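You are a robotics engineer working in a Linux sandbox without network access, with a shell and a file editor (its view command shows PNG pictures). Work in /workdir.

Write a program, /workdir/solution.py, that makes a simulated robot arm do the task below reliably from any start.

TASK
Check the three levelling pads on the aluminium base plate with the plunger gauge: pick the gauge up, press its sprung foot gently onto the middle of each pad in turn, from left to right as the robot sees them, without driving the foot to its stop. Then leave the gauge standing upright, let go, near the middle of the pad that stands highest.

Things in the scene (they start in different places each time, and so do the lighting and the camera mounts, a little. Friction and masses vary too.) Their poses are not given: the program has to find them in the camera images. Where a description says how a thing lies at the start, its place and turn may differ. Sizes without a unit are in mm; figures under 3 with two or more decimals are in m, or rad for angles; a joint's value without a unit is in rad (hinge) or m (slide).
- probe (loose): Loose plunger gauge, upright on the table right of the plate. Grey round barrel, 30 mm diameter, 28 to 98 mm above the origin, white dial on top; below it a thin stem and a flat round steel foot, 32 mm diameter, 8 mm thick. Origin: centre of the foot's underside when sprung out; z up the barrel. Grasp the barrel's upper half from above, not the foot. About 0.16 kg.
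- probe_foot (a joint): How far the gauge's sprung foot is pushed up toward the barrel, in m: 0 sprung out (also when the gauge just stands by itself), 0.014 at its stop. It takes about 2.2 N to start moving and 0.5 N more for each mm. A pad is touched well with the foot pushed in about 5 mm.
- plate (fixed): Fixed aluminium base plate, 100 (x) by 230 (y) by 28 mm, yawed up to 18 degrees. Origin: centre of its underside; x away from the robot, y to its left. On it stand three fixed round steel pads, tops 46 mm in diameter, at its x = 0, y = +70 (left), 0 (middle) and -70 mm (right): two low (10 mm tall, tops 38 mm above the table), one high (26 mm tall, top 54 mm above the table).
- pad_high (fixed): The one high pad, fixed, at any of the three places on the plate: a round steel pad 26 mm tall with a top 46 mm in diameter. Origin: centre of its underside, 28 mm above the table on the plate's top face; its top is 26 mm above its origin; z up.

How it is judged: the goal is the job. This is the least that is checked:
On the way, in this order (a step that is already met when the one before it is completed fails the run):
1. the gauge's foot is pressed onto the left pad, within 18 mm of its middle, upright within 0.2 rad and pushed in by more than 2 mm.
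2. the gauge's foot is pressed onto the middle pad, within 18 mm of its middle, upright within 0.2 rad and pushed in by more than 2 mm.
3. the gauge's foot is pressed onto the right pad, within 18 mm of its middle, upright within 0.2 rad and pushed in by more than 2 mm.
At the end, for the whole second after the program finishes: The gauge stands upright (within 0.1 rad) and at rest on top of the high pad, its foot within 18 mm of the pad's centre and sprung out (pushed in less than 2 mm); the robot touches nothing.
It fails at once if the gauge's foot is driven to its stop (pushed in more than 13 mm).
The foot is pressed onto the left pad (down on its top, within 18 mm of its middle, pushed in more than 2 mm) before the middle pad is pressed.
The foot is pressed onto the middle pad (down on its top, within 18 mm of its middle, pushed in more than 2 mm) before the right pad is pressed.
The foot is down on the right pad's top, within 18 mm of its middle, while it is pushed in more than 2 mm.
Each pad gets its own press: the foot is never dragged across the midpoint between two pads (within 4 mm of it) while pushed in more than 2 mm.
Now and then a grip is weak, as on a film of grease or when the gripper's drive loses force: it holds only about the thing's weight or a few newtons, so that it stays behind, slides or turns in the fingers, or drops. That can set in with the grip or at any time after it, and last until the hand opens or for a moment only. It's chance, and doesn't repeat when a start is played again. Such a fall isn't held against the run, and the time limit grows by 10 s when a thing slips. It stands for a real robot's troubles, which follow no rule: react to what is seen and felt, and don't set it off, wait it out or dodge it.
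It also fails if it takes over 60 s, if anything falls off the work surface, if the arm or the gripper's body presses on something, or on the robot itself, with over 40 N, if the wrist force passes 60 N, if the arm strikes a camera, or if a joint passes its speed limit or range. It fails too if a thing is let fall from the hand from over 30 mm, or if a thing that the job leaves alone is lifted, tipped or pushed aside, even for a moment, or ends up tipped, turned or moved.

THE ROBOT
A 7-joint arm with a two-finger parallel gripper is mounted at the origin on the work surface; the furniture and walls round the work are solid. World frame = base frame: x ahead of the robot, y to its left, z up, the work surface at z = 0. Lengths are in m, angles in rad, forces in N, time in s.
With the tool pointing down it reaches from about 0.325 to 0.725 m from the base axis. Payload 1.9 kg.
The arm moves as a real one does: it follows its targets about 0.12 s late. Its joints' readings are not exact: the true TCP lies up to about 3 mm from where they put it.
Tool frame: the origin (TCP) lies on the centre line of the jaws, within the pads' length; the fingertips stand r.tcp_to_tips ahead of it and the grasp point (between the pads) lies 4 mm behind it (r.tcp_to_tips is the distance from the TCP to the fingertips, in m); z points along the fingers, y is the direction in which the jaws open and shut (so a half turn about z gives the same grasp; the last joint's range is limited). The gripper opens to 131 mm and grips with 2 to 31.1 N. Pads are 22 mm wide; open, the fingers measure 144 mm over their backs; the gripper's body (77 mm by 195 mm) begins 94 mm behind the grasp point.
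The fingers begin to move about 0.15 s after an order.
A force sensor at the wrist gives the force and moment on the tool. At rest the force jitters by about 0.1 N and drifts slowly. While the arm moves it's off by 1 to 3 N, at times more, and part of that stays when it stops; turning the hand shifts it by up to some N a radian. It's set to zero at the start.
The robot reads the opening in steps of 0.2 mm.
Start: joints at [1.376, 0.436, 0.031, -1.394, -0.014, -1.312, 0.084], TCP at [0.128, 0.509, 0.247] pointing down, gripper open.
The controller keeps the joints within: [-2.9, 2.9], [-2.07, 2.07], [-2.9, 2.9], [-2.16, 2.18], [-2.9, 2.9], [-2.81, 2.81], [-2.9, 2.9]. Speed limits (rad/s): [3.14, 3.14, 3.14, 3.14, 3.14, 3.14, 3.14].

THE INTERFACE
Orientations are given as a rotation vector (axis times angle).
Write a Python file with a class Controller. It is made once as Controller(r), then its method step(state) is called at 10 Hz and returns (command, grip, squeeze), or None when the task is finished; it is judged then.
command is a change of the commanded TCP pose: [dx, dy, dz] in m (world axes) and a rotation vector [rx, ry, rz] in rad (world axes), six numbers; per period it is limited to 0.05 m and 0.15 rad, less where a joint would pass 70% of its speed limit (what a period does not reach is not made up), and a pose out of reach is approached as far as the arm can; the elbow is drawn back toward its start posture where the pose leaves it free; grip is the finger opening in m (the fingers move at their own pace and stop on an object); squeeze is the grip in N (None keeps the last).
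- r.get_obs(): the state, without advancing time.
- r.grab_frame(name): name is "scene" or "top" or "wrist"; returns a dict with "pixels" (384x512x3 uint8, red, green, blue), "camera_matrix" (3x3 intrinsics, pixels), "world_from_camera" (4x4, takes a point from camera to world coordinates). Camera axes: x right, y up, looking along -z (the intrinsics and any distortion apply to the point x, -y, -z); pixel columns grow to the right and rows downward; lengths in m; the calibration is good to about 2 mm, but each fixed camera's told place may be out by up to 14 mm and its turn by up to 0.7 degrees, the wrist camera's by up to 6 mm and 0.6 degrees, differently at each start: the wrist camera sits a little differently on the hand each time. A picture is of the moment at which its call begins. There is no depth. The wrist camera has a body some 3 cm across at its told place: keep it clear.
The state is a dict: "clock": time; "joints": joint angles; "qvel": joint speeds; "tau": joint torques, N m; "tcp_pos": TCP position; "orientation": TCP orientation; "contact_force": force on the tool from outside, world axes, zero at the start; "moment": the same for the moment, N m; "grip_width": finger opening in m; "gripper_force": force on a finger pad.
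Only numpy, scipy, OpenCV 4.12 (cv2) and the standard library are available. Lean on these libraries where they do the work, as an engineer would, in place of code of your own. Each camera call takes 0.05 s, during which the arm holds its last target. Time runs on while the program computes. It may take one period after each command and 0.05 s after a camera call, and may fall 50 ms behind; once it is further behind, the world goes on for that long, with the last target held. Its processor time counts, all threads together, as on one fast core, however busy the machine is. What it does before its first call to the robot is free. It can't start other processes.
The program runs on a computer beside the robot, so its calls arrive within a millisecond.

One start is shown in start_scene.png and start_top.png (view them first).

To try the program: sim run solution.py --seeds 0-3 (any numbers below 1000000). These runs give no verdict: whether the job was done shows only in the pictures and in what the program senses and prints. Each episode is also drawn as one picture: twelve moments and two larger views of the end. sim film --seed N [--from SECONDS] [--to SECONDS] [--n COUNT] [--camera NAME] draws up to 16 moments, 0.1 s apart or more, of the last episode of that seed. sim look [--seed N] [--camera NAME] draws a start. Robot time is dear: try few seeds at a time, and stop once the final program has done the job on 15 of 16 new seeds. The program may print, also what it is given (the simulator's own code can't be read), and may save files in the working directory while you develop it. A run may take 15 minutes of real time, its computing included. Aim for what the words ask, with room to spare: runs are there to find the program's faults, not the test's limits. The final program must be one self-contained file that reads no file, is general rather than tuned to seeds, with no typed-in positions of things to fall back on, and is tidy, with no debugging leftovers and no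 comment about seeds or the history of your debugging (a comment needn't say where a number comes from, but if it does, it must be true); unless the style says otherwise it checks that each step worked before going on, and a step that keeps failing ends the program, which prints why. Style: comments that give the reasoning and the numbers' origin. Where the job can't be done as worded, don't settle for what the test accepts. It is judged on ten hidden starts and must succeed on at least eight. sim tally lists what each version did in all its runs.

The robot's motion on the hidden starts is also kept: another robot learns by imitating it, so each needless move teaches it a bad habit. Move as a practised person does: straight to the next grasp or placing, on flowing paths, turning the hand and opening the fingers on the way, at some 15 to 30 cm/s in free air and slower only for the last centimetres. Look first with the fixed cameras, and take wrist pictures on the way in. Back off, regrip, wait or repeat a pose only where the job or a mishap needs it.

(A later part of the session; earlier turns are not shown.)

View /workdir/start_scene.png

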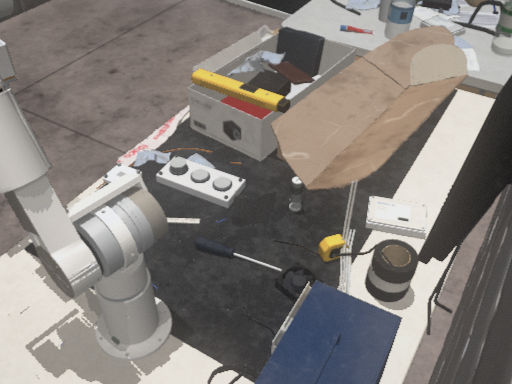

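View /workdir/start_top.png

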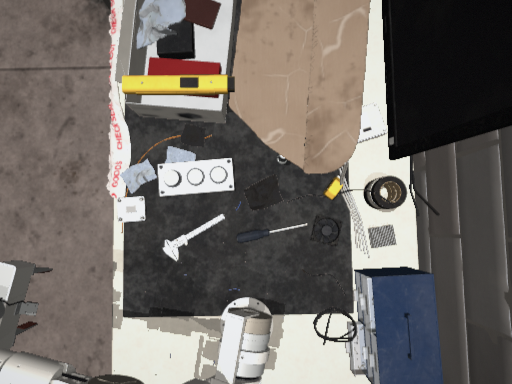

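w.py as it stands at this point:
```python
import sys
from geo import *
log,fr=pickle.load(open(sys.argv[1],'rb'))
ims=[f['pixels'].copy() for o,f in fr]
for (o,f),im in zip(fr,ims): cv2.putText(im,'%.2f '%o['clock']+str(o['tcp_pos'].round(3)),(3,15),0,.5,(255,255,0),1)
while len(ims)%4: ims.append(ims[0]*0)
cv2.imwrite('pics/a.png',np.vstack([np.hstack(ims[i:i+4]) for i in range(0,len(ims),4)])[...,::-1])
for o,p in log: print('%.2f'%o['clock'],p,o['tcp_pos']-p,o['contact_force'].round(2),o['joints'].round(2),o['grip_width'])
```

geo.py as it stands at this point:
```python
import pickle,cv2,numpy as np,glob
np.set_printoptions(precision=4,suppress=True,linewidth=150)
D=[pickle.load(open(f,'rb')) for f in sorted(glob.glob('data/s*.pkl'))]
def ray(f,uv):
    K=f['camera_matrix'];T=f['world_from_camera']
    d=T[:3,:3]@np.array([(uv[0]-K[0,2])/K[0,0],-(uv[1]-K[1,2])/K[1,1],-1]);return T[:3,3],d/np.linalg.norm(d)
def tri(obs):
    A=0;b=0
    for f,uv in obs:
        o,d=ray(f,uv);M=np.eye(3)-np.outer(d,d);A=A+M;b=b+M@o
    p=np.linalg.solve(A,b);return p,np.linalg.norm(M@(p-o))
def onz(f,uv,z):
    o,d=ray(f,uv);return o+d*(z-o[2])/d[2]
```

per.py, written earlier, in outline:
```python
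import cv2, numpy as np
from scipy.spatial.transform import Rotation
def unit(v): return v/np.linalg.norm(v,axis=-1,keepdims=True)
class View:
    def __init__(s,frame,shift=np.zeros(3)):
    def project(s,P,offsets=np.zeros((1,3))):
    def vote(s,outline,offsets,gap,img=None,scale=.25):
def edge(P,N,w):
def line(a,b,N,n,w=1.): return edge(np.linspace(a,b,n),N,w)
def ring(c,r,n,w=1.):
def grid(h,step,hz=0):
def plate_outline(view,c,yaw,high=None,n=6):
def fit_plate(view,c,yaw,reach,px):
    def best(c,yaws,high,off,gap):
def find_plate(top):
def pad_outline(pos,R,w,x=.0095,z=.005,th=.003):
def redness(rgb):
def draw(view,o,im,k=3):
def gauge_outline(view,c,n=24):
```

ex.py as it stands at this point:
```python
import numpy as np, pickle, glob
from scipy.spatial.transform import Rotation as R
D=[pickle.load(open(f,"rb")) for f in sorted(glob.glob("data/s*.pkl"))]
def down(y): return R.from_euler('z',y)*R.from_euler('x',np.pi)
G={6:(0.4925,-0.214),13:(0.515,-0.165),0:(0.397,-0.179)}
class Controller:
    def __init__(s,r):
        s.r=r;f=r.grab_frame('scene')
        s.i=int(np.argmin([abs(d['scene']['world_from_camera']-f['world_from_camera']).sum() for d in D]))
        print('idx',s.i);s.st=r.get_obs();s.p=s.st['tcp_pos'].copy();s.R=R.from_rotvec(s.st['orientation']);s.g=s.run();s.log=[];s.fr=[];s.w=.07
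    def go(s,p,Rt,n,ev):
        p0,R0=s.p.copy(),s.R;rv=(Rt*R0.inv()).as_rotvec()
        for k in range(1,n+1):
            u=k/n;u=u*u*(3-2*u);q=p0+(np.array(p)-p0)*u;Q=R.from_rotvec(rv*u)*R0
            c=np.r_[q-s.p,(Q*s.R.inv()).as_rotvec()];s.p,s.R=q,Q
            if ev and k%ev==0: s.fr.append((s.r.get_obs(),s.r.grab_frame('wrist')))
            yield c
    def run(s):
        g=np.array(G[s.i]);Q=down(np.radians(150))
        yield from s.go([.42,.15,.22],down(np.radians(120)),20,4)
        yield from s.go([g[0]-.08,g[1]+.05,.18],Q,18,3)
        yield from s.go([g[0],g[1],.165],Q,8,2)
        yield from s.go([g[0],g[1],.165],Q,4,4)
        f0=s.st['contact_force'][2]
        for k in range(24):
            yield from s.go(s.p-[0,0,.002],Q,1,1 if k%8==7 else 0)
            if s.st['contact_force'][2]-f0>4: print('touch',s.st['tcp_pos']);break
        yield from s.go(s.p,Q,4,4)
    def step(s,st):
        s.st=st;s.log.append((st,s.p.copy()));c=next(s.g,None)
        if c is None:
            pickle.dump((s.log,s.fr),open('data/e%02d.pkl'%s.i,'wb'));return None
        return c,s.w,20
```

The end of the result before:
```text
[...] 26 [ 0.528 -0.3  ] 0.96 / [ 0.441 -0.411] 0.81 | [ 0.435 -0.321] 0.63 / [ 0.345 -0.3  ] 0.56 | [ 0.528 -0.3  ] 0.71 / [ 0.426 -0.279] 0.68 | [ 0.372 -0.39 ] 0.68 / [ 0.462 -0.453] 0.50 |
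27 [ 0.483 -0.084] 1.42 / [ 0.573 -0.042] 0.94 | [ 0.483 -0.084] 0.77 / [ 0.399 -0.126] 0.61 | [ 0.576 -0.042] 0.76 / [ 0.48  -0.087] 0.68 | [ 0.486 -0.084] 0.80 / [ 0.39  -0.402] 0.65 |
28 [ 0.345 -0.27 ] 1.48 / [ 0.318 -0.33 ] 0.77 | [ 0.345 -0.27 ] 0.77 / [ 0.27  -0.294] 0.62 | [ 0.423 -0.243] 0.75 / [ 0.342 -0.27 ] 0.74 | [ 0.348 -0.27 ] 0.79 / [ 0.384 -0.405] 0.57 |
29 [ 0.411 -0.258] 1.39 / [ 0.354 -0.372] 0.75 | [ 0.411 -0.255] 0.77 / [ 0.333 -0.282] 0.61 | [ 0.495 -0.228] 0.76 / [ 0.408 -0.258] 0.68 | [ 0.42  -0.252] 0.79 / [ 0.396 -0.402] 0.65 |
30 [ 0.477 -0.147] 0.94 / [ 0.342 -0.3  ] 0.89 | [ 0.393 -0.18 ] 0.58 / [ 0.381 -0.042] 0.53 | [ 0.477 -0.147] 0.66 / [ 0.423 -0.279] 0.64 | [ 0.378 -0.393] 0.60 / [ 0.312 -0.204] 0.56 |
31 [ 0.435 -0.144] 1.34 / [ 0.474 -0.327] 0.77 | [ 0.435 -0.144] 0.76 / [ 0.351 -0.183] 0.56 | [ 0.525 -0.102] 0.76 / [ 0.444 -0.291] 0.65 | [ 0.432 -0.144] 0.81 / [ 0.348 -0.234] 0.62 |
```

```bash
cd /workdir; (cat per.py; cat <<'E'
import pickle,glob
R=Rotation
D=[pickle.load(open(f,"rb")) for f in sorted(glob.glob("data/s*.pkl"))]
def down(y): return R.from_euler('z',y)*R.from_euler('x',np.pi)
class Controller:
    def __init__(s,r):
        s.r=r;f=r.grab_frame('scene')
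        s.i=int(np.argmin([abs(d['scene']['world_from_camera']-f['world_from_camera']).sum() for d in D]))
        print('idx',s.i);s.st=r.get_obs();s.p=np.array([.128,.509,.2465]);s.R=R.from_rotvec(s.st['orientation']);s.g=s.run();s.log=[];s.fr=[];s.w=.07
    def snap(s): s.fr.append((s.r.get_obs(),s.r.grab_frame('wrist')));return View(s.fr[-1][1],s.shift)
    def go(s,p,Rt,n,ev=0,lin=False):
        p0,R0=s.p.copy(),s.R;rv=(Rt*R0.inv()).as_rotvec()
        for k in range(1,n+1):
            u=k/n;u=u if lin else u*u*(3-2*u);q=p0+(np.array(p)-p0)*u;Q=R.from_rotvec(rv*u)*R0
            c=np.r_[q-s.p,(Q*s.R.inv()).as_rotvec()];s.p,s.R=q,Q
            if ev and k%ev==0: s.snap()
            yield c
    def run(s):
        d=D[s.i];top,sc=View(d['top']),View(d['scene']);c,y,s1,s2=find_plate(top)
        a=fit_plate(top,c,y,.009,.003);b=fit_plate(sc,a[1],a[2],.045,.003);m=(a[1]+b[1])/2
        o=d['obs'];Ro=Rotation.from_rotvec(o['orientation']).as_matrix();w=View(d['wrist']);off=grid(.008,.001,.008)
        e=-off[w.vote(pad_outline(o['tcp_pos'],Ro,o['grip_width']),off@Ro.T,2,redness(w.rgb),.3).argmax()]
        Q=down(np.radians(120));s.shift=Q.apply(e)
        yield from s.go([m[0]-.01,m[1]-.04,.22],Q,22)
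        p=fit_plate(s.snap(),m,a[2],.03,.001);print(e,a,b,p)
        off,A,B,C=find_gauge(sc,top,p[1],b[1]-p[1],a[1]-p[1]);g=off[(A+B).argmax()]
        yield from s.go(g+[-.03,.05,.15],Q,16,4)
        v=s.snap();off=grid(.03,.001);S=v.vote(np.vstack(gauge_outline(v,g)),off,2.);print(g,off[S.argmax()],S.max());g=g+off[S.argmax()]
        yield from s.go(g+[0,0,.125],Q,6,3)
        yield from s.go(g+[0,0,.072],Q,8,4)
        s.w=0
        yield from s.go(s.p,Q,8,8)
        yield from s.go(g+[0,0,.17],Q,8,8)
        pad=p[1]+R.from_euler('z',p[2]).apply([0,.07,0])+UP*(.054 if p[0].argmax()==0 else .038)
        yield from s.go(pad+[0,0,.11],Q,16,8)
        yield from s.go(pad+[0,0,.078],Q,6)
        yield from s.go(s.p,Q,5,5)
        yield from s.go(pad+[0,0,.065],Q,13,0,True)
        yield from s.go(s.p,Q,6,6)
        yield from s.go(pad+[0,0,.09],Q,5)
        yield from s.go(pad+[0,0,.066],Q,7)
        yield from s.go(s.p,Q,6,6)
    def step(s,st):
        s.st=st;s.log.append((st,s.p.copy()));c=next(s.g,None)
        if c is None:
            pickle.dump((s.log,s.fr),open('data/e%02d.pkl'%s.i,'wb'));return None
        return c,s.w,25
E
) > ex.py; sim run ex.py --seeds 21; sed -i 's/o\[.joints.\].round(2),o\[.grip_width.\]/o["moment"].round(2),o["grip_width"],round(o["gripper_force"],1)/' w.py; python3 w.py $(ls -t data/e*|head -1) | tail -n +48
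```

View /workdir/pics/a.png

```text
seed 21: ran (15.45 s, 0.05 s of it while the program computed)
  peaks (forces smoothed over 0.04 s; joint_speed as a share of its limit): {'wrist_N': 4.74, 'joint_speed': 0.43}
  printed:
    idx 20
    [-0.002 -0.001  0.001] (array([0.51301926, 0.5116709 , 0.5305175 ], dtype=float32), array([0.533, 0.175, 0.   ]), np.float64(-0.14943951023931956)) (array([0.45305285, 0.45728475, 0.58739954], dtype=float32), array([0.54 , 0.177, 0.   ]), np.float64(-0.12943951023931954)) (array([0.5216912 , 0.52810436, 0.6208363 ], dtype=float32), array([0.5175, 0.161 , 0.    ]), np.float64(-0.14943951023931956))
    [ 0.405 -0.21   0.   ] [0.004 0.011 0.   ] 0.6608194
seed 21 drawn, picture: /workdir/pics/film_34_21.png
1 run
5.20 [ 0.409  -0.199   0.1082] [ 0.0012 -0.      0.0091] [ 0.6   0.01 -0.37] [-0.02 -0.    0.  ] 0.070089 0.0
5.35 [ 0.409  -0.199   0.0985] [0.0003 0.0001 0.0088] [ 0.66 -0.06  0.98] [-0.01  0.03  0.01] 0.070089 0.0
5.45 [ 0.409  -0.199   0.0888] [ 0.0009 -0.0002  0.0106] [0.15 1.48 1.65] [-0.01  0.01 -0.  ] 0.070089 0.0
5.55 [ 0.409  -0.199   0.0803] [0.0002 0.0002 0.0091] [-0.72  0.49  0.34] [-0.02  0.    0.02] 0.070089 0.0
5.65 [ 0.409  -0.199   0.0743] [0.0001 0.0002 0.0066] [0.22 1.2  0.27] [0.   0.01 0.01] 0.070089 0.0
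5.80 [ 0.409 -0.199  0.072] [-0.0001  0.0002  0.002 ] [ 0.72 -0.33 -0.05] [-0.01  0.03  0.01] 0.070089 0.0
5.90 [ 0.409 -0.199  0.072] [0.0005 0.0001 0.0006] [ 0.17 -0.21 -0.49] [-0.04  0.01  0.  ] 0.070089 0.0
6.00 [ 0.409 -0.199  0.072] [0.0004 0.0002 0.0002] [-0.02  0.    0.12] [-0.01  0.01  0.01] 0.065331 0.0
6.10 [ 0.409 -0.199  0.072] [ 0.0003  0.0001 -0.0001] [-0.02  0.32  0.33] [-0.01  0.01  0.01] 0.046665 0.0
6.20 [ 0.409 -0.199  0.072] [ 0.0002  0.0001 -0.0002] [-0.44  0.32  1.16] [0.01 0.05 0.01] 0.029463 25.0
6.30 [ 0.409 -0.199  0.072] [ 0.0002  0.0001 -0.0002] [-0.36  0.05  0.9 ] [0.01 0.05 0.  ] 0.029463 25.0
6.40 [ 0.409 -0.199  0.072] [ 0.0002  0.     -0.0002] [-0.28 -0.08  0.55] [-0.01  0.04  0.01] 0.029463 25.0
6.50 [ 0.409 -0.199  0.072] [ 0.0001  0.0001 -0.0002] [-0.2  -0.16  0.3 ] [-0.    0.03  0.01] 0.029463 25.0
6.65 [ 0.409 -0.199  0.072] [ 0.0001  0.0001 -0.0002] [-0.19 -0.31 -0.27] [-0.04  0.04  0.  ] 0.029463 25.0
6.75 [ 0.409  -0.199   0.0762] [ 0.      0.0003 -0.0042] [-0.12 -0.28 -2.05] [-0.02 -0.02 -0.02] 0.029463 25.0
6.85 [ 0.409  -0.199   0.0873] [-0.0014  0.0012 -0.0116] [-0.35  0.91 -2.29] [0.02 0.05 0.02] 0.029463 25.0
6.95 [ 0.409 -0.199  0.103] [-0.0004  0.0006 -0.0163] [-0.17  1.3  -3.09] [-0.02 -0.01  0.  ] 0.029463 25.0
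7.05 [ 0.409 -0.199  0.121] [ 0.0001  0.0004 -0.0189] [ 1.35  0.28 -3.59] [-0.02  0.01  0.01] 0.029463 25.0
7.15 [ 0.409 -0.199  0.139] [ 0.0002  0.0002 -0.0193] [ 1.23  0.96 -3.16] [-0.03  0.02  0.01] 0.029463 25.0
7.25 [ 0.409  -0.199   0.1547] [ 0.0003  0.0001 -0.0171] [ 0.94  0.59 -2.12] [-0.    0.01  0.01] 0.029463 25.0
7.35 [ 0.409  -0.199   0.1658] [ 0.0003 -0.0002 -0.0124] [ 0.59 -0.86 -1.42] [-0.01  0.02 -0.  ] 0.029463 25.0
7.50 [ 0.409 -0.199  0.17 ] [ 0.0005 -0.0005 -0.0035] [ 0.51 -0.3  -1.37] [-0.05 -0.02  0.01] 0.029463 25.0
7.60 [ 0.4103 -0.1942  0.1698] [-0.0015 -0.0041 -0.001 ] [-0.22 -0.16 -1.14] [-0.03  0.03 -0.  ] 0.029463 25.0
7.70 [ 0.4141 -0.1806  0.1691] [-0.0037 -0.014   0.0006] [ 0.49 -0.75 -1.34] [-0.16  0.01 -0.  ] 0.029463 25.0
7.80 [ 0.42   -0.1594  0.168 ] [-0.0058 -0.0215  0.001 ] [-0.88 -0.05 -1.38] [-0.09  0.04  0.02] 0.029463 25.0
7.90 [ 0.4276 -0.1319  0.1666] [-0.0076 -0.0286  0.0014] [ 0.91  0.92 -0.85] [-0.08  0.03 -0.  ] 0.029463 25.0
8.00 [ 0.4366 -0.0994  0.1649] [-0.0089 -0.0343  0.0019] [-0.66  0.13 -0.41] [-0.07  0.01 -0.01] 0.029463 25.0
8.10 [ 0.4466 -0.0632  0.163 ] [-0.0099 -0.0386  0.0022] [-0.58  0.89 -4.22] [-0.07  0.02 -0.  ] 0.029463 25.0
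8.20 [ 0.4574 -0.0244  0.1611] [-0.0109 -0.0416  0.0028] [ 2.44 -0.94 -1.67] [-0.03  0.04 -0.01] 0.029463 25.0
8.35 [0.4685 0.0156 0.159 ] [-0.0101 -0.0353  0.0022] [-0.31 -1.5  -1.79] [-0.06  0.1   0.  ] 0.029463 25.0
8.45 [0.4796 0.0556 0.1569] [-0.0115 -0.0453  0.0029] [-0.82 -1.84 -2.1 ] [-0.13  0.03 -0.01] 0.029463 25.0
8.55 [0.4903 0.0944 0.155 ] [-0.011  -0.0416  0.0025] [ 0.98  2.27 -0.44] [ 0.03  0.01 -0.02] 0.029463 25.0
8.65 [0.5003 0.1307 0.1531] [-0.0106 -0.0401  0.0022] [ 0.33 -0.54 -4.32] [-0.01  0.   -0.  ] 0.029463 25.0
8.75 [0.5093 0.1632 0.1514] [-0.0099 -0.0355  0.0016] [-0.26  0.99 -4.69] [ 0.04 -0.    0.  ] 0.029463 25.0
8.85 [0.5169 0.1906 0.15  ] [-0.0088 -0.0301  0.0009] [-0.91  0.55 -2.56] [ 0.03 -0.    0.02] 0.029463 25.0
8.95 [0.5228 0.2118 0.1489] [-0.0074 -0.0232  0.0001] [ 0.82  0.42 -2.01] [ 0.05 -0.03 -0.02] 0.029463 25.0
9.05 [0.5266 0.2254 0.1482] [-0.0056 -0.015  -0.0008] [ 0.12 -0.16 -2.01] [ 0.08 -0.03  0.  ] 0.029463 25.0
9.20 [0.5279 0.2302 0.148 ] [-0.0033 -0.0034 -0.0018] [ 0.61  1.73 -1.81] [0.05 0.09 0.02] 0.029463 25.0
9.30 [0.5279 0.2302 0.1456] [-0.     -0.0017  0.0016] [ 1.21 -0.15 -0.79] [-0.01 -0.09  0.  ] 0.029463 25.0
9.40 [0.5279 0.2302 0.1397] [-0.0001  0.0001  0.0056] [ 0.06  0.48 -1.44] [-0.01  0.06  0.02] 0.029463 25.0
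9.50 [0.5279 0.2302 0.132 ] [ 0.001  -0.0004  0.0085] [ 1.2   0.5  -0.47] [-0.04 -0.   -0.  ] 0.029463 25.0
9.60 [0.5279 0.2302 0.1243] [ 0.0004 -0.0004  0.0082] [ 0.92  0.05 -1.92] [-0.02  0.01 -0.  ] 0.029463 25.0
9.70 [0.5279 0.2302 0.1184] [ 0.0001 -0.0001  0.0064] [ 1.79  1.12 -1.75] [-0.02  0.   -0.01] 0.029463 25.0
9.80 [0.5279 0.2302 0.116 ] [ 0.     -0.0002  0.0029] [-0.39  0.73 -2.3 ] [-0.01  0.01 -0.03] 0.029463 25.0
9.90 [0.5279 0.2302 0.116 ] [ 0.0001 -0.      0.0003] [ 0.54  0.26 -2.48] [-0.02  0.01 -0.01] 0.029463 25.0
10.00 [0.5279 0.2302 0.116 ] [0.0004 0.0001 0.0002] [ 0.59  0.27 -1.87] [-0.02  0.   -0.  ] 0.029463 25.0
10.10 [0.5279 0.2302 0.116 ] [0.0003 0.     0.0002] [ 0.4   0.46 -1.47] [-0.02  0.02  0.01] 0.029463 25.0
10.20 [0.5279 0.2302 0.116 ] [0.0002 0.     0.0001] [ 0.29  0.16 -1.46] [-0.02  0.    0.01] 0.029463 25.0
10.35 [0.5279 0.2302 0.116 ] [-0.     -0.0001 -0.0001] [ 0.33  0.42 -1.57] [-0.02  0.01  0.01] 0.029463 25.0
10.45 [0.5279 0.2302 0.115 ] [ 0.     -0.      0.0008] [ 0.37  0.43 -1.68] [-0.02  0.01  0.03] 0.029463 25.0
10.55 [0.5279 0.2302 0.114 ] [0.0003 0.0001 0.0011] [ 0.58 -0.03 -1.68] [-0.02  0.02  0.01] 0.029463 25.0
10.65 [0.5279 0.2302 0.113 ] [0.0006 0.0003 0.0012] [ 0.54  0.36 -1.35] [-0.02  0.01  0.01] 0.029463 25.0
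10.75 [0.5279 0.2302 0.112 ] [0.0008 0.0003 0.0014] [ 0.44  0.43 -1.16] [-0.02  0.01  0.02] 0.029463 25.0
10.85 [0.5279 0.2302 0.111 ] [0.0005 0.0002 0.0012] [ 0.14  0.35 -1.55] [-0.04  0.01  0.01] 0.029463 25.0
10.95 [0.5279 0.2302 0.11  ] [0.0004 0.0002 0.0011] [ 0.01  0.31 -1.34] [-0.02  0.01  0.01] 0.029463 25.0
11.05 [0.5279 0.2302 0.109 ] [0.0004 0.0002 0.0012] [-0.63  0.57  1.01] [-0.01  0.1  -0.01] 0.029463 25.0
11.15 [0.5279 0.2302 0.108 ] [0.0008 0.0003 0.0021] [-0.33  0.21  1.33] [-0.05  0.14 -0.01] 0.029463 25.0
11.25 [0.5279 0.2302 0.107 ] [0.0008 0.0003 0.002 ] [-0.28  0.31  2.05] [-0.04  0.12 -0.  ] 0.029463 25.0
11.35 [0.5279 0.2302 0.106 ] [0.0008 0.0003 0.0019] [0.1  0.63 2.42] [-0.03  0.13  0.02] 0.029463 25.0
11.45 [0.5279 0.2302 0.105 ] [0.0009 0.0002 0.0018] [-0.17  0.56  2.74] [-0.02  0.12  0.01] 0.029463 25.0
11.55 [0.5279 0.2302 0.104 ] [0.0008 0.0003 0.0018] [0.2  0.69 3.63] [-0.    0.11  0.  ] 0.029463 25.0
11.65 [0.5279 0.2302 0.103 ] [0.0008 0.0003 0.0017] [-0.04  0.81  3.71] [0.01 0.1  0.  ] 0.029463 25.0
11.75 [0.5279 0.2302 0.103 ] [0.0008 0.0003 0.0008] [0.1  0.75 4.35] [0.02 0.07 0.01] 0.029463 25.0
11.85 [0.5279 0.2302 0.103 ] [0.0008 0.0003 0.0005] [0.16 0.57 4.67] [0.03 0.05 0.  ] 0.029463 25.0
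11.95 [0.5279 0.2302 0.103 ] [0.0008 0.0003 0.0005] [0.3  0.44 4.8 ] [ 0.03 -0.    0.02] 0.029463 25.0
12.05 [0.5279 0.2302 0.103 ] [0.0008 0.0003 0.0003] [0.52 0.64 4.96] [ 0.06 -0.04  0.02] 0.029463 25.0
12.15 [0.5279 0.2302 0.103 ] [0.0008 0.0003 0.0003] [0.57 0.59 4.85] [ 0.07 -0.06  0.01] 0.029463 25.0
12.30 [0.5279 0.2302 0.103 ] [0.0008 0.0003 0.0002] [0.88 0.68 4.84] [ 0.09 -0.11  0.01] 0.029463 25.0
12.40 [0.5279 0.2302 0.1056] [ 0.0008  0.0002 -0.0024] [1.46 0.81 4.79] [ 0.14 -0.24  0.01] 0.029463 25.0
12.50 [0.5279 0.2302 0.1118] [-0.0004 -0.0003 -0.0074] [0.8  0.29 3.74] [ 0.09 -0.28  0.02] 0.029463 25.0
12.60 [0.5279 0.2302 0.1192] [-0.0009 -0.0006 -0.0094] [1.04 0.02 1.27] [ 0.03 -0.19  0.  ] 0.029463 25.0
12.70 [0.5279 0.2302 0.1254] [-0.0028 -0.0011 -0.0101] [-0.89  1.01 -2.76] [-0.02  0.05 -0.01] 0.029463 25.0
12.80 [0.5279 0.2302 0.128 ] [-0.0007 -0.0006 -0.0049] [ 0.14  1.15 -1.24] [-0.02 -0.02  0.  ] 0.029463 25.0
12.90 [0.5279 0.2302 0.1267] [-0.0002 -0.0001  0.0001] [ 0.06 -0.1  -1.16] [-0.01 -0.01 -0.01] 0.029463 25.0
13.00 [0.5279 0.2302 0.1232] [-0.0003 -0.0002  0.003 ] [-0.71 -0.31 -1.62] [-0.02  0.07 -0.01] 0.029463 25.0
13.10 [0.5279 0.2302 0.1186] [0.0008 0.0005 0.0057] [ 0.03  0.57 -1.23] [ 0.01 -0.01  0.01] 0.029463 25.0
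13.20 [0.5279 0.2302 0.1134] [0.0001 0.0005 0.0055] [ 0.13 -0.3  -0.97] [-0.01  0.02  0.01] 0.029463 25.0
13.30 [0.5279 0.2302 0.1088] [0.0002 0.0002 0.005 ] [-0.03  0.09 -1.32] [-0.02  0.    0.01] 0.029463 25.0
13.40 [0.5279 0.2302 0.1053] [0.0002 0.0002 0.004 ] [0.06 1.07 1.71] [-0.02  0.17 -0.  ] 0.029463 25.0
13.50 [0.5279 0.2302 0.104 ] [0.0009 0.0003 0.0033] [-0.17  0.34  2.24] [-0.04  0.19  0.  ] 0.029463 25.0
13.60 [0.5279 0.2302 0.104 ] [0.0009 0.0003 0.0015] [ 0.07 -0.23  3.71] [-0.05  0.17  0.03] 0.029463 25.0
13.70 [0.5279 0.2302 0.104 ] [0.0009 0.0003 0.0011] [ 0.06 -0.12  3.91] [-0.03  0.19  0.03] 0.029463 25.0
13.80 [0.5279 0.2302 0.104 ] [0.0009 0.0003 0.0008] [0.47 0.14 3.82] [-0.02  0.14  0.02] 0.029463 25.0
13.90 [0.5279 0.2302 0.104 ] [0.0009 0.0003 0.0007] [0.48 0.05 4.04] [-0.01  0.09  0.02] 0.029463 25.0
14.00 [0.5279 0.2302 0.104 ] [0.0009 0.0003 0.0005] [0.59 0.08 4.18] [0.02 0.03 0.02] 0.029463 25.0
14.15 [0.5279 0.2302 0.104 ] [0.0009 0.0003 0.0004] [1.02 0.05 4.41] [ 0.05 -0.02  0.03] 0.029463 25.0
```

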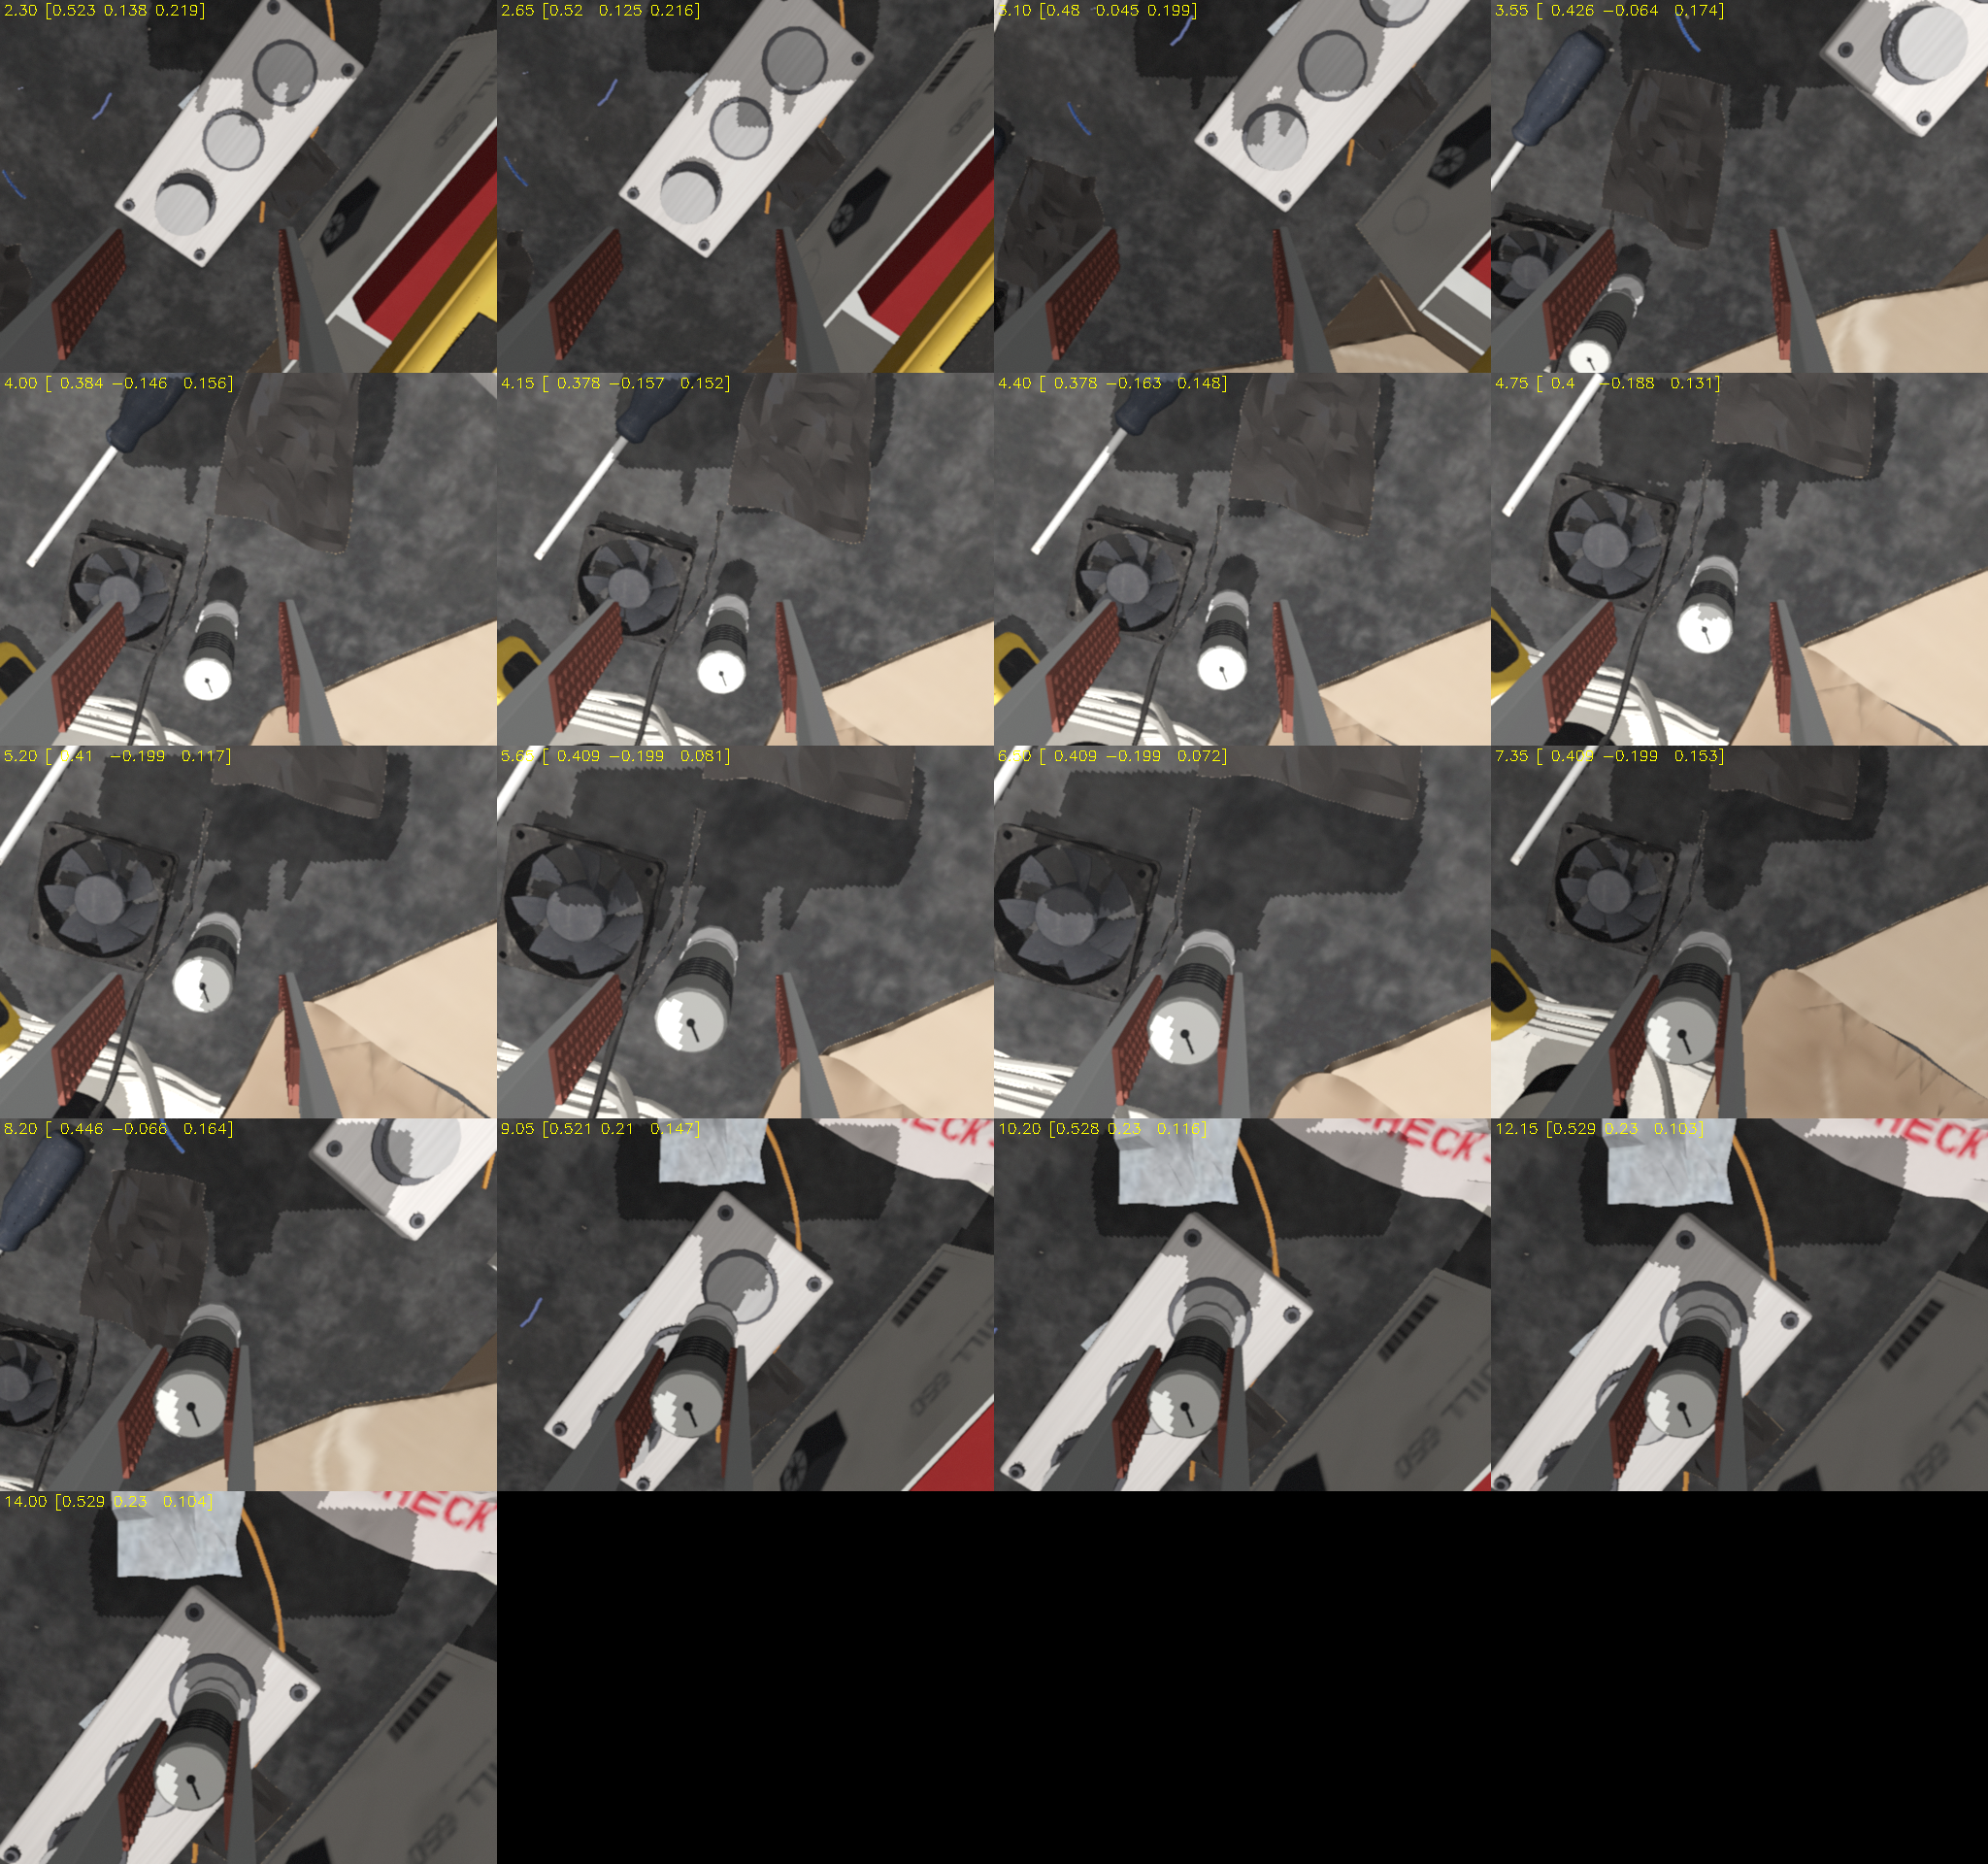

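```bash
cd /workdir; cat > t4.py <<'E'
from geo import *;from per import *
log,fr=pickle.load(open('data/e20.pkl','rb'))
e=np.array([-.002,-.001,.001]);ims=[]
for k in (3,5,9,10,14,15):
    o,f=fr[k];R=Rotation.from_rotvec(o['orientation']).as_matrix();v=View(f,R@e)
    g=np.array([.409,-.199,0]) if k<11 else o['tcp_pos']-.072*UP
    off=grid(.006,.0005)
    res=[]
    for r in (.0135,.014,.0145,.015):
      for z in (.098,.1,.102):
        S=v.vote(ring(g+z*UP,r,48),off,1.);res.append((S.max().round(3),r,z,tuple(off[S.argmax(),:2].round(4).tolist())))
    print(k,sorted(res)[-3:])
    S=v.vote(ring(g+.008*UP,.016,48)[:24],off,1.);print(off[S.argmax()],S.max())
    g=g+off[v.vote(ring(g+.1*UP,.014,48),off,1.).argmax()]
    K=8;im=cv2.resize(v.rgb,None,fx=K,fy=K,interpolation=cv2.INTER_CUBIC);im=(255*(im/255)**.7).astype('u1')
    for z,r in ((.1,.014),(.008,.016),(.028,.015),(.055,.015),(.08,.015)): draw(v,ring(g+z*UP,r,24),im,K)
    u,w=v.project(g[None]+.06*UP);u,w=int(u[0,0]*K),min(int(w[0,0]*K),384*K-600);ims.append(im[w-560:w+600,u-330:u+330][::1])
cv2.imwrite('pics/a.png',cv2.resize(np.vstack([np.hstack(ims[:3]),np.hstack(ims[3:])]),None,fx=.8,fy=.8)[...,::-1])
E
python3 t4.py
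```

View /workdir/pics/a.png

```text
3 [(np.float32(0.521), 0.0145, 0.1, (0.001, 0.0005)), (np.float32(0.523), 0.014, 0.102, (0.001, 0.0025)), (np.float32(0.524), 0.0145, 0.098, (0.001, -0.0015))]
[0.001  0.0015 0.    ] 0.5933749
5 [(np.float32(0.674), 0.014, 0.102, (0.0, 0.0015)), (np.float32(0.674), 0.0145, 0.1, (0.0005, 0.0005)), (np.float32(0.677), 0.0145, 0.098, (0.001, -0.0005))]
[0.0005 0.001  0.    ] 0.5789995
9 [(np.float32(0.538), 0.0145, 0.098, (0.0005, -0.001)), (np.float32(0.543), 0.014, 0.1, (0.0, 0.0)), (np.float32(0.55), 0.014, 0.102, (0.0, 0.001))]
[0.0005 0.     0.    ] 0.60642976
10 [(np.float32(0.53), 0.0135, 0.1, (0.0005, -0.001)), (np.float32(0.533), 0.014, 0.1, (0.0, 0.0)), (np.float32(0.565), 0.0135, 0.098, (0.001, -0.002))]
[0.001 0.    0.   ] 0.6101579
14 [(np.float32(0.464), 0.0135, 0.1, (0.0, 0.0005)), (np.float32(0.464), 0.014, 0.098, (0.0005, -0.0005)), (np.float32(0.485), 0.0135, 0.102, (0.0, 0.0015))]
[0.0045 0.006  0.    ] 0.20033789
15 [(np.float32(0.446), 0.0135, 0.1, (0.0, 0.0005)), (np.float32(0.45), 0.014, 0.098, (0.0, -0.001)), (np.float32(0.464), 0.0135, 0.102, (-0.0005, 0.0015))]
[-0.0045  0.006   0.    ] 0.2712707
```

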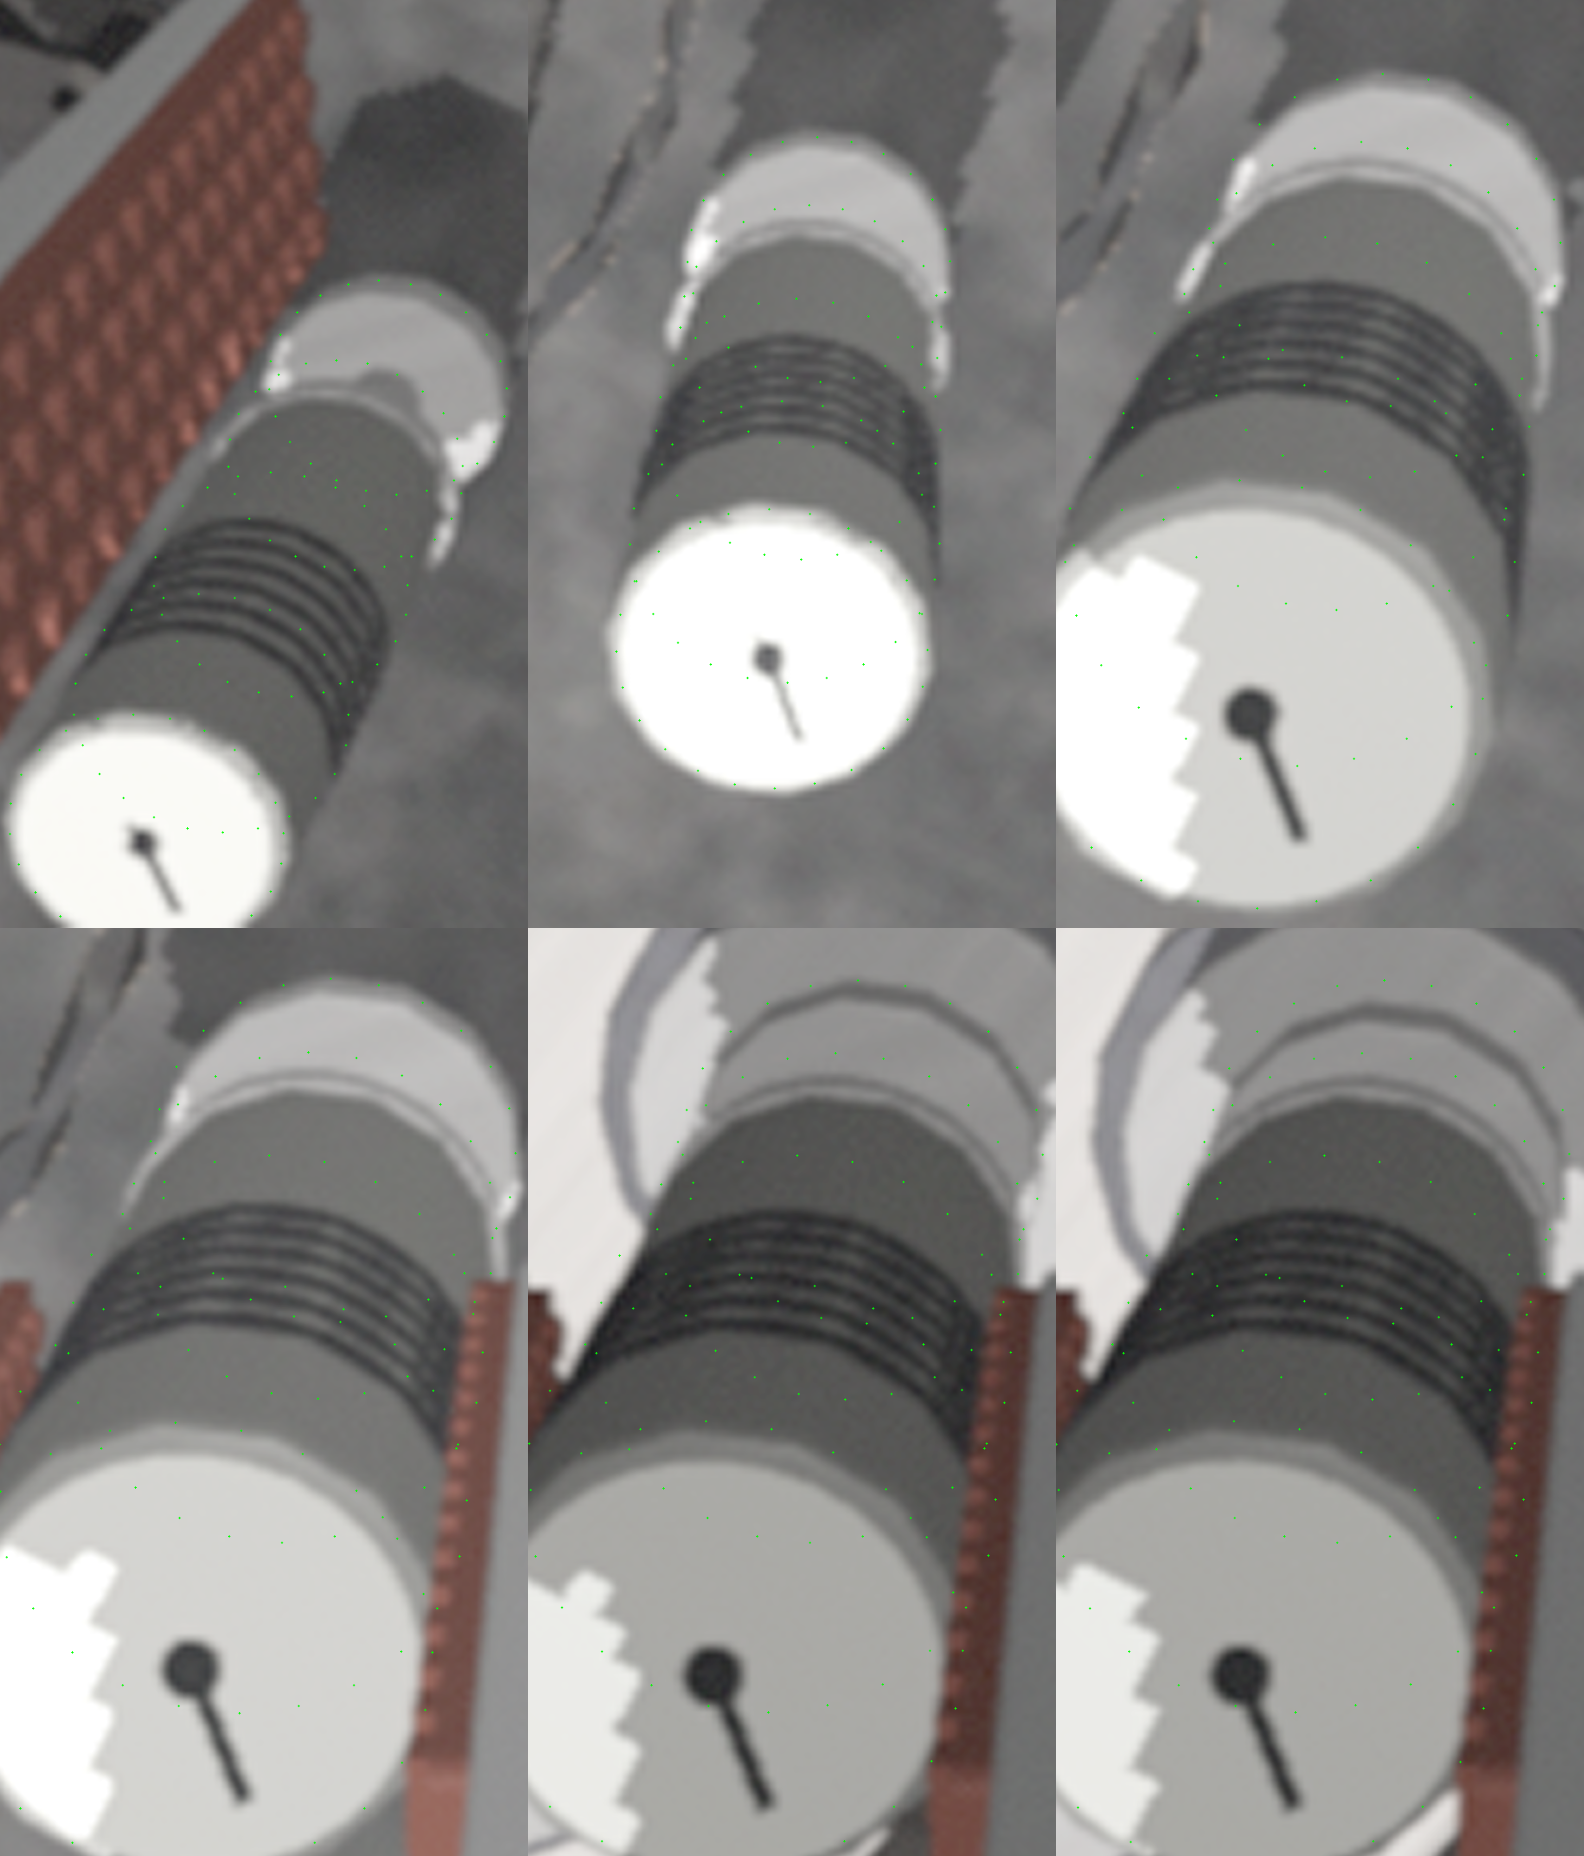

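```bash
cd /workdir; cat > t5.py <<'E'
from geo import *;from per import *
log,fr=pickle.load(open('data/e20.pkl','rb'))
print(Rotation.from_rotvec(log[-1][0]['orientation']).as_matrix())
e=np.array([-.002,-.001,.001]);Z=np.arange(.02,.1,.002);rows=[Z*1e3]
for k in (3,5,9,10):
    o,f=fr[k];R=Rotation.from_rotvec(o['orientation']).as_matrix();v=View(f,R@e)
    g=np.array([.4095,-.1987,0]);t=unit((v.eye-g)*[1,1,0])
    u,w=v.project(g+.015*t+Z[:,None]*UP);rows.append(cv2.remap(np.exp(v.light)-20,u,w,cv2.INTER_LINEAR)[0])
print(np.array(rows).T.round(0).astype(int).tolist())
ims=[]
for d in D[:20]:
    p=d['scene']['pixels'][100:300,120:400].copy();f=np.log(cv2.blur(p,(3,3)).astype('f4')+20);p[f[...,0]-f[...,2]>.17]=(0,255,0);ims.append(p)
cv2.imwrite('pics/a.png',np.vstack([np.hstack(ims[i:i+5]) for i in (0,5,10,15)])[...,::-1])
E
python3 t5.py
```

View /workdir/pics/a.png

```text
[[-0.4995  0.8663 -0.0015]
 [ 0.8663  0.4995  0.0096]
 [ 0.0091  0.0035 -1.    ]]
[[20, 137, 161, 163, 163], [22, 138, 162, 162, 163], [24, 138, 163, 163, 162], [26, 131, 163, 163, 164], [28, 101, 166, 164, 164], [30, 83, 162, 164, 164], [32, 87, 135, 154, 153], [34, 95, 128, 136, 133], [36, 104, 133, 140, 140], [38, 73, 103, 129, 127], [40, 65, 82, 94, 92], [42, 65, 83, 83, 83], [44, 66, 83, 83, 84], [46, 66, 82, 84, 86], [48, 66, 83, 85, 84], [50, 68, 83, 85, 84], [52, 65, 84, 85, 85], [54, 66, 83, 84, 85], [56, 66, 83, 85, 84], [58, 67, 84, 85, 84], [60, 66, 84, 84, 85], [62, 67, 82, 84, 85], [64, 57, 63, 81, 83], [66, 40, 51, 54, 52], [68, 57, 55, 57, 58], [70, 40, 49, 51, 49], [72, 55, 58, 57, 59], [74, 41, 48, 54, 50], [76, 54, 47, 59, 63], [78, 38, 50, 53, 51], [80, 54, 54, 60, 65], [82, 36, 49, 52, 50], [84, 57, 57, 64, 65], [86, 41, 51, 53, 50], [88, 67, 81, 63, 67], [90, 68, 84, 86, 86], [92, 67, 85, 84, 85], [94, 67, 85, 86, 85], [96, 66, 84, 85, 86], [98, 68, 84, 86, 85]]
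```

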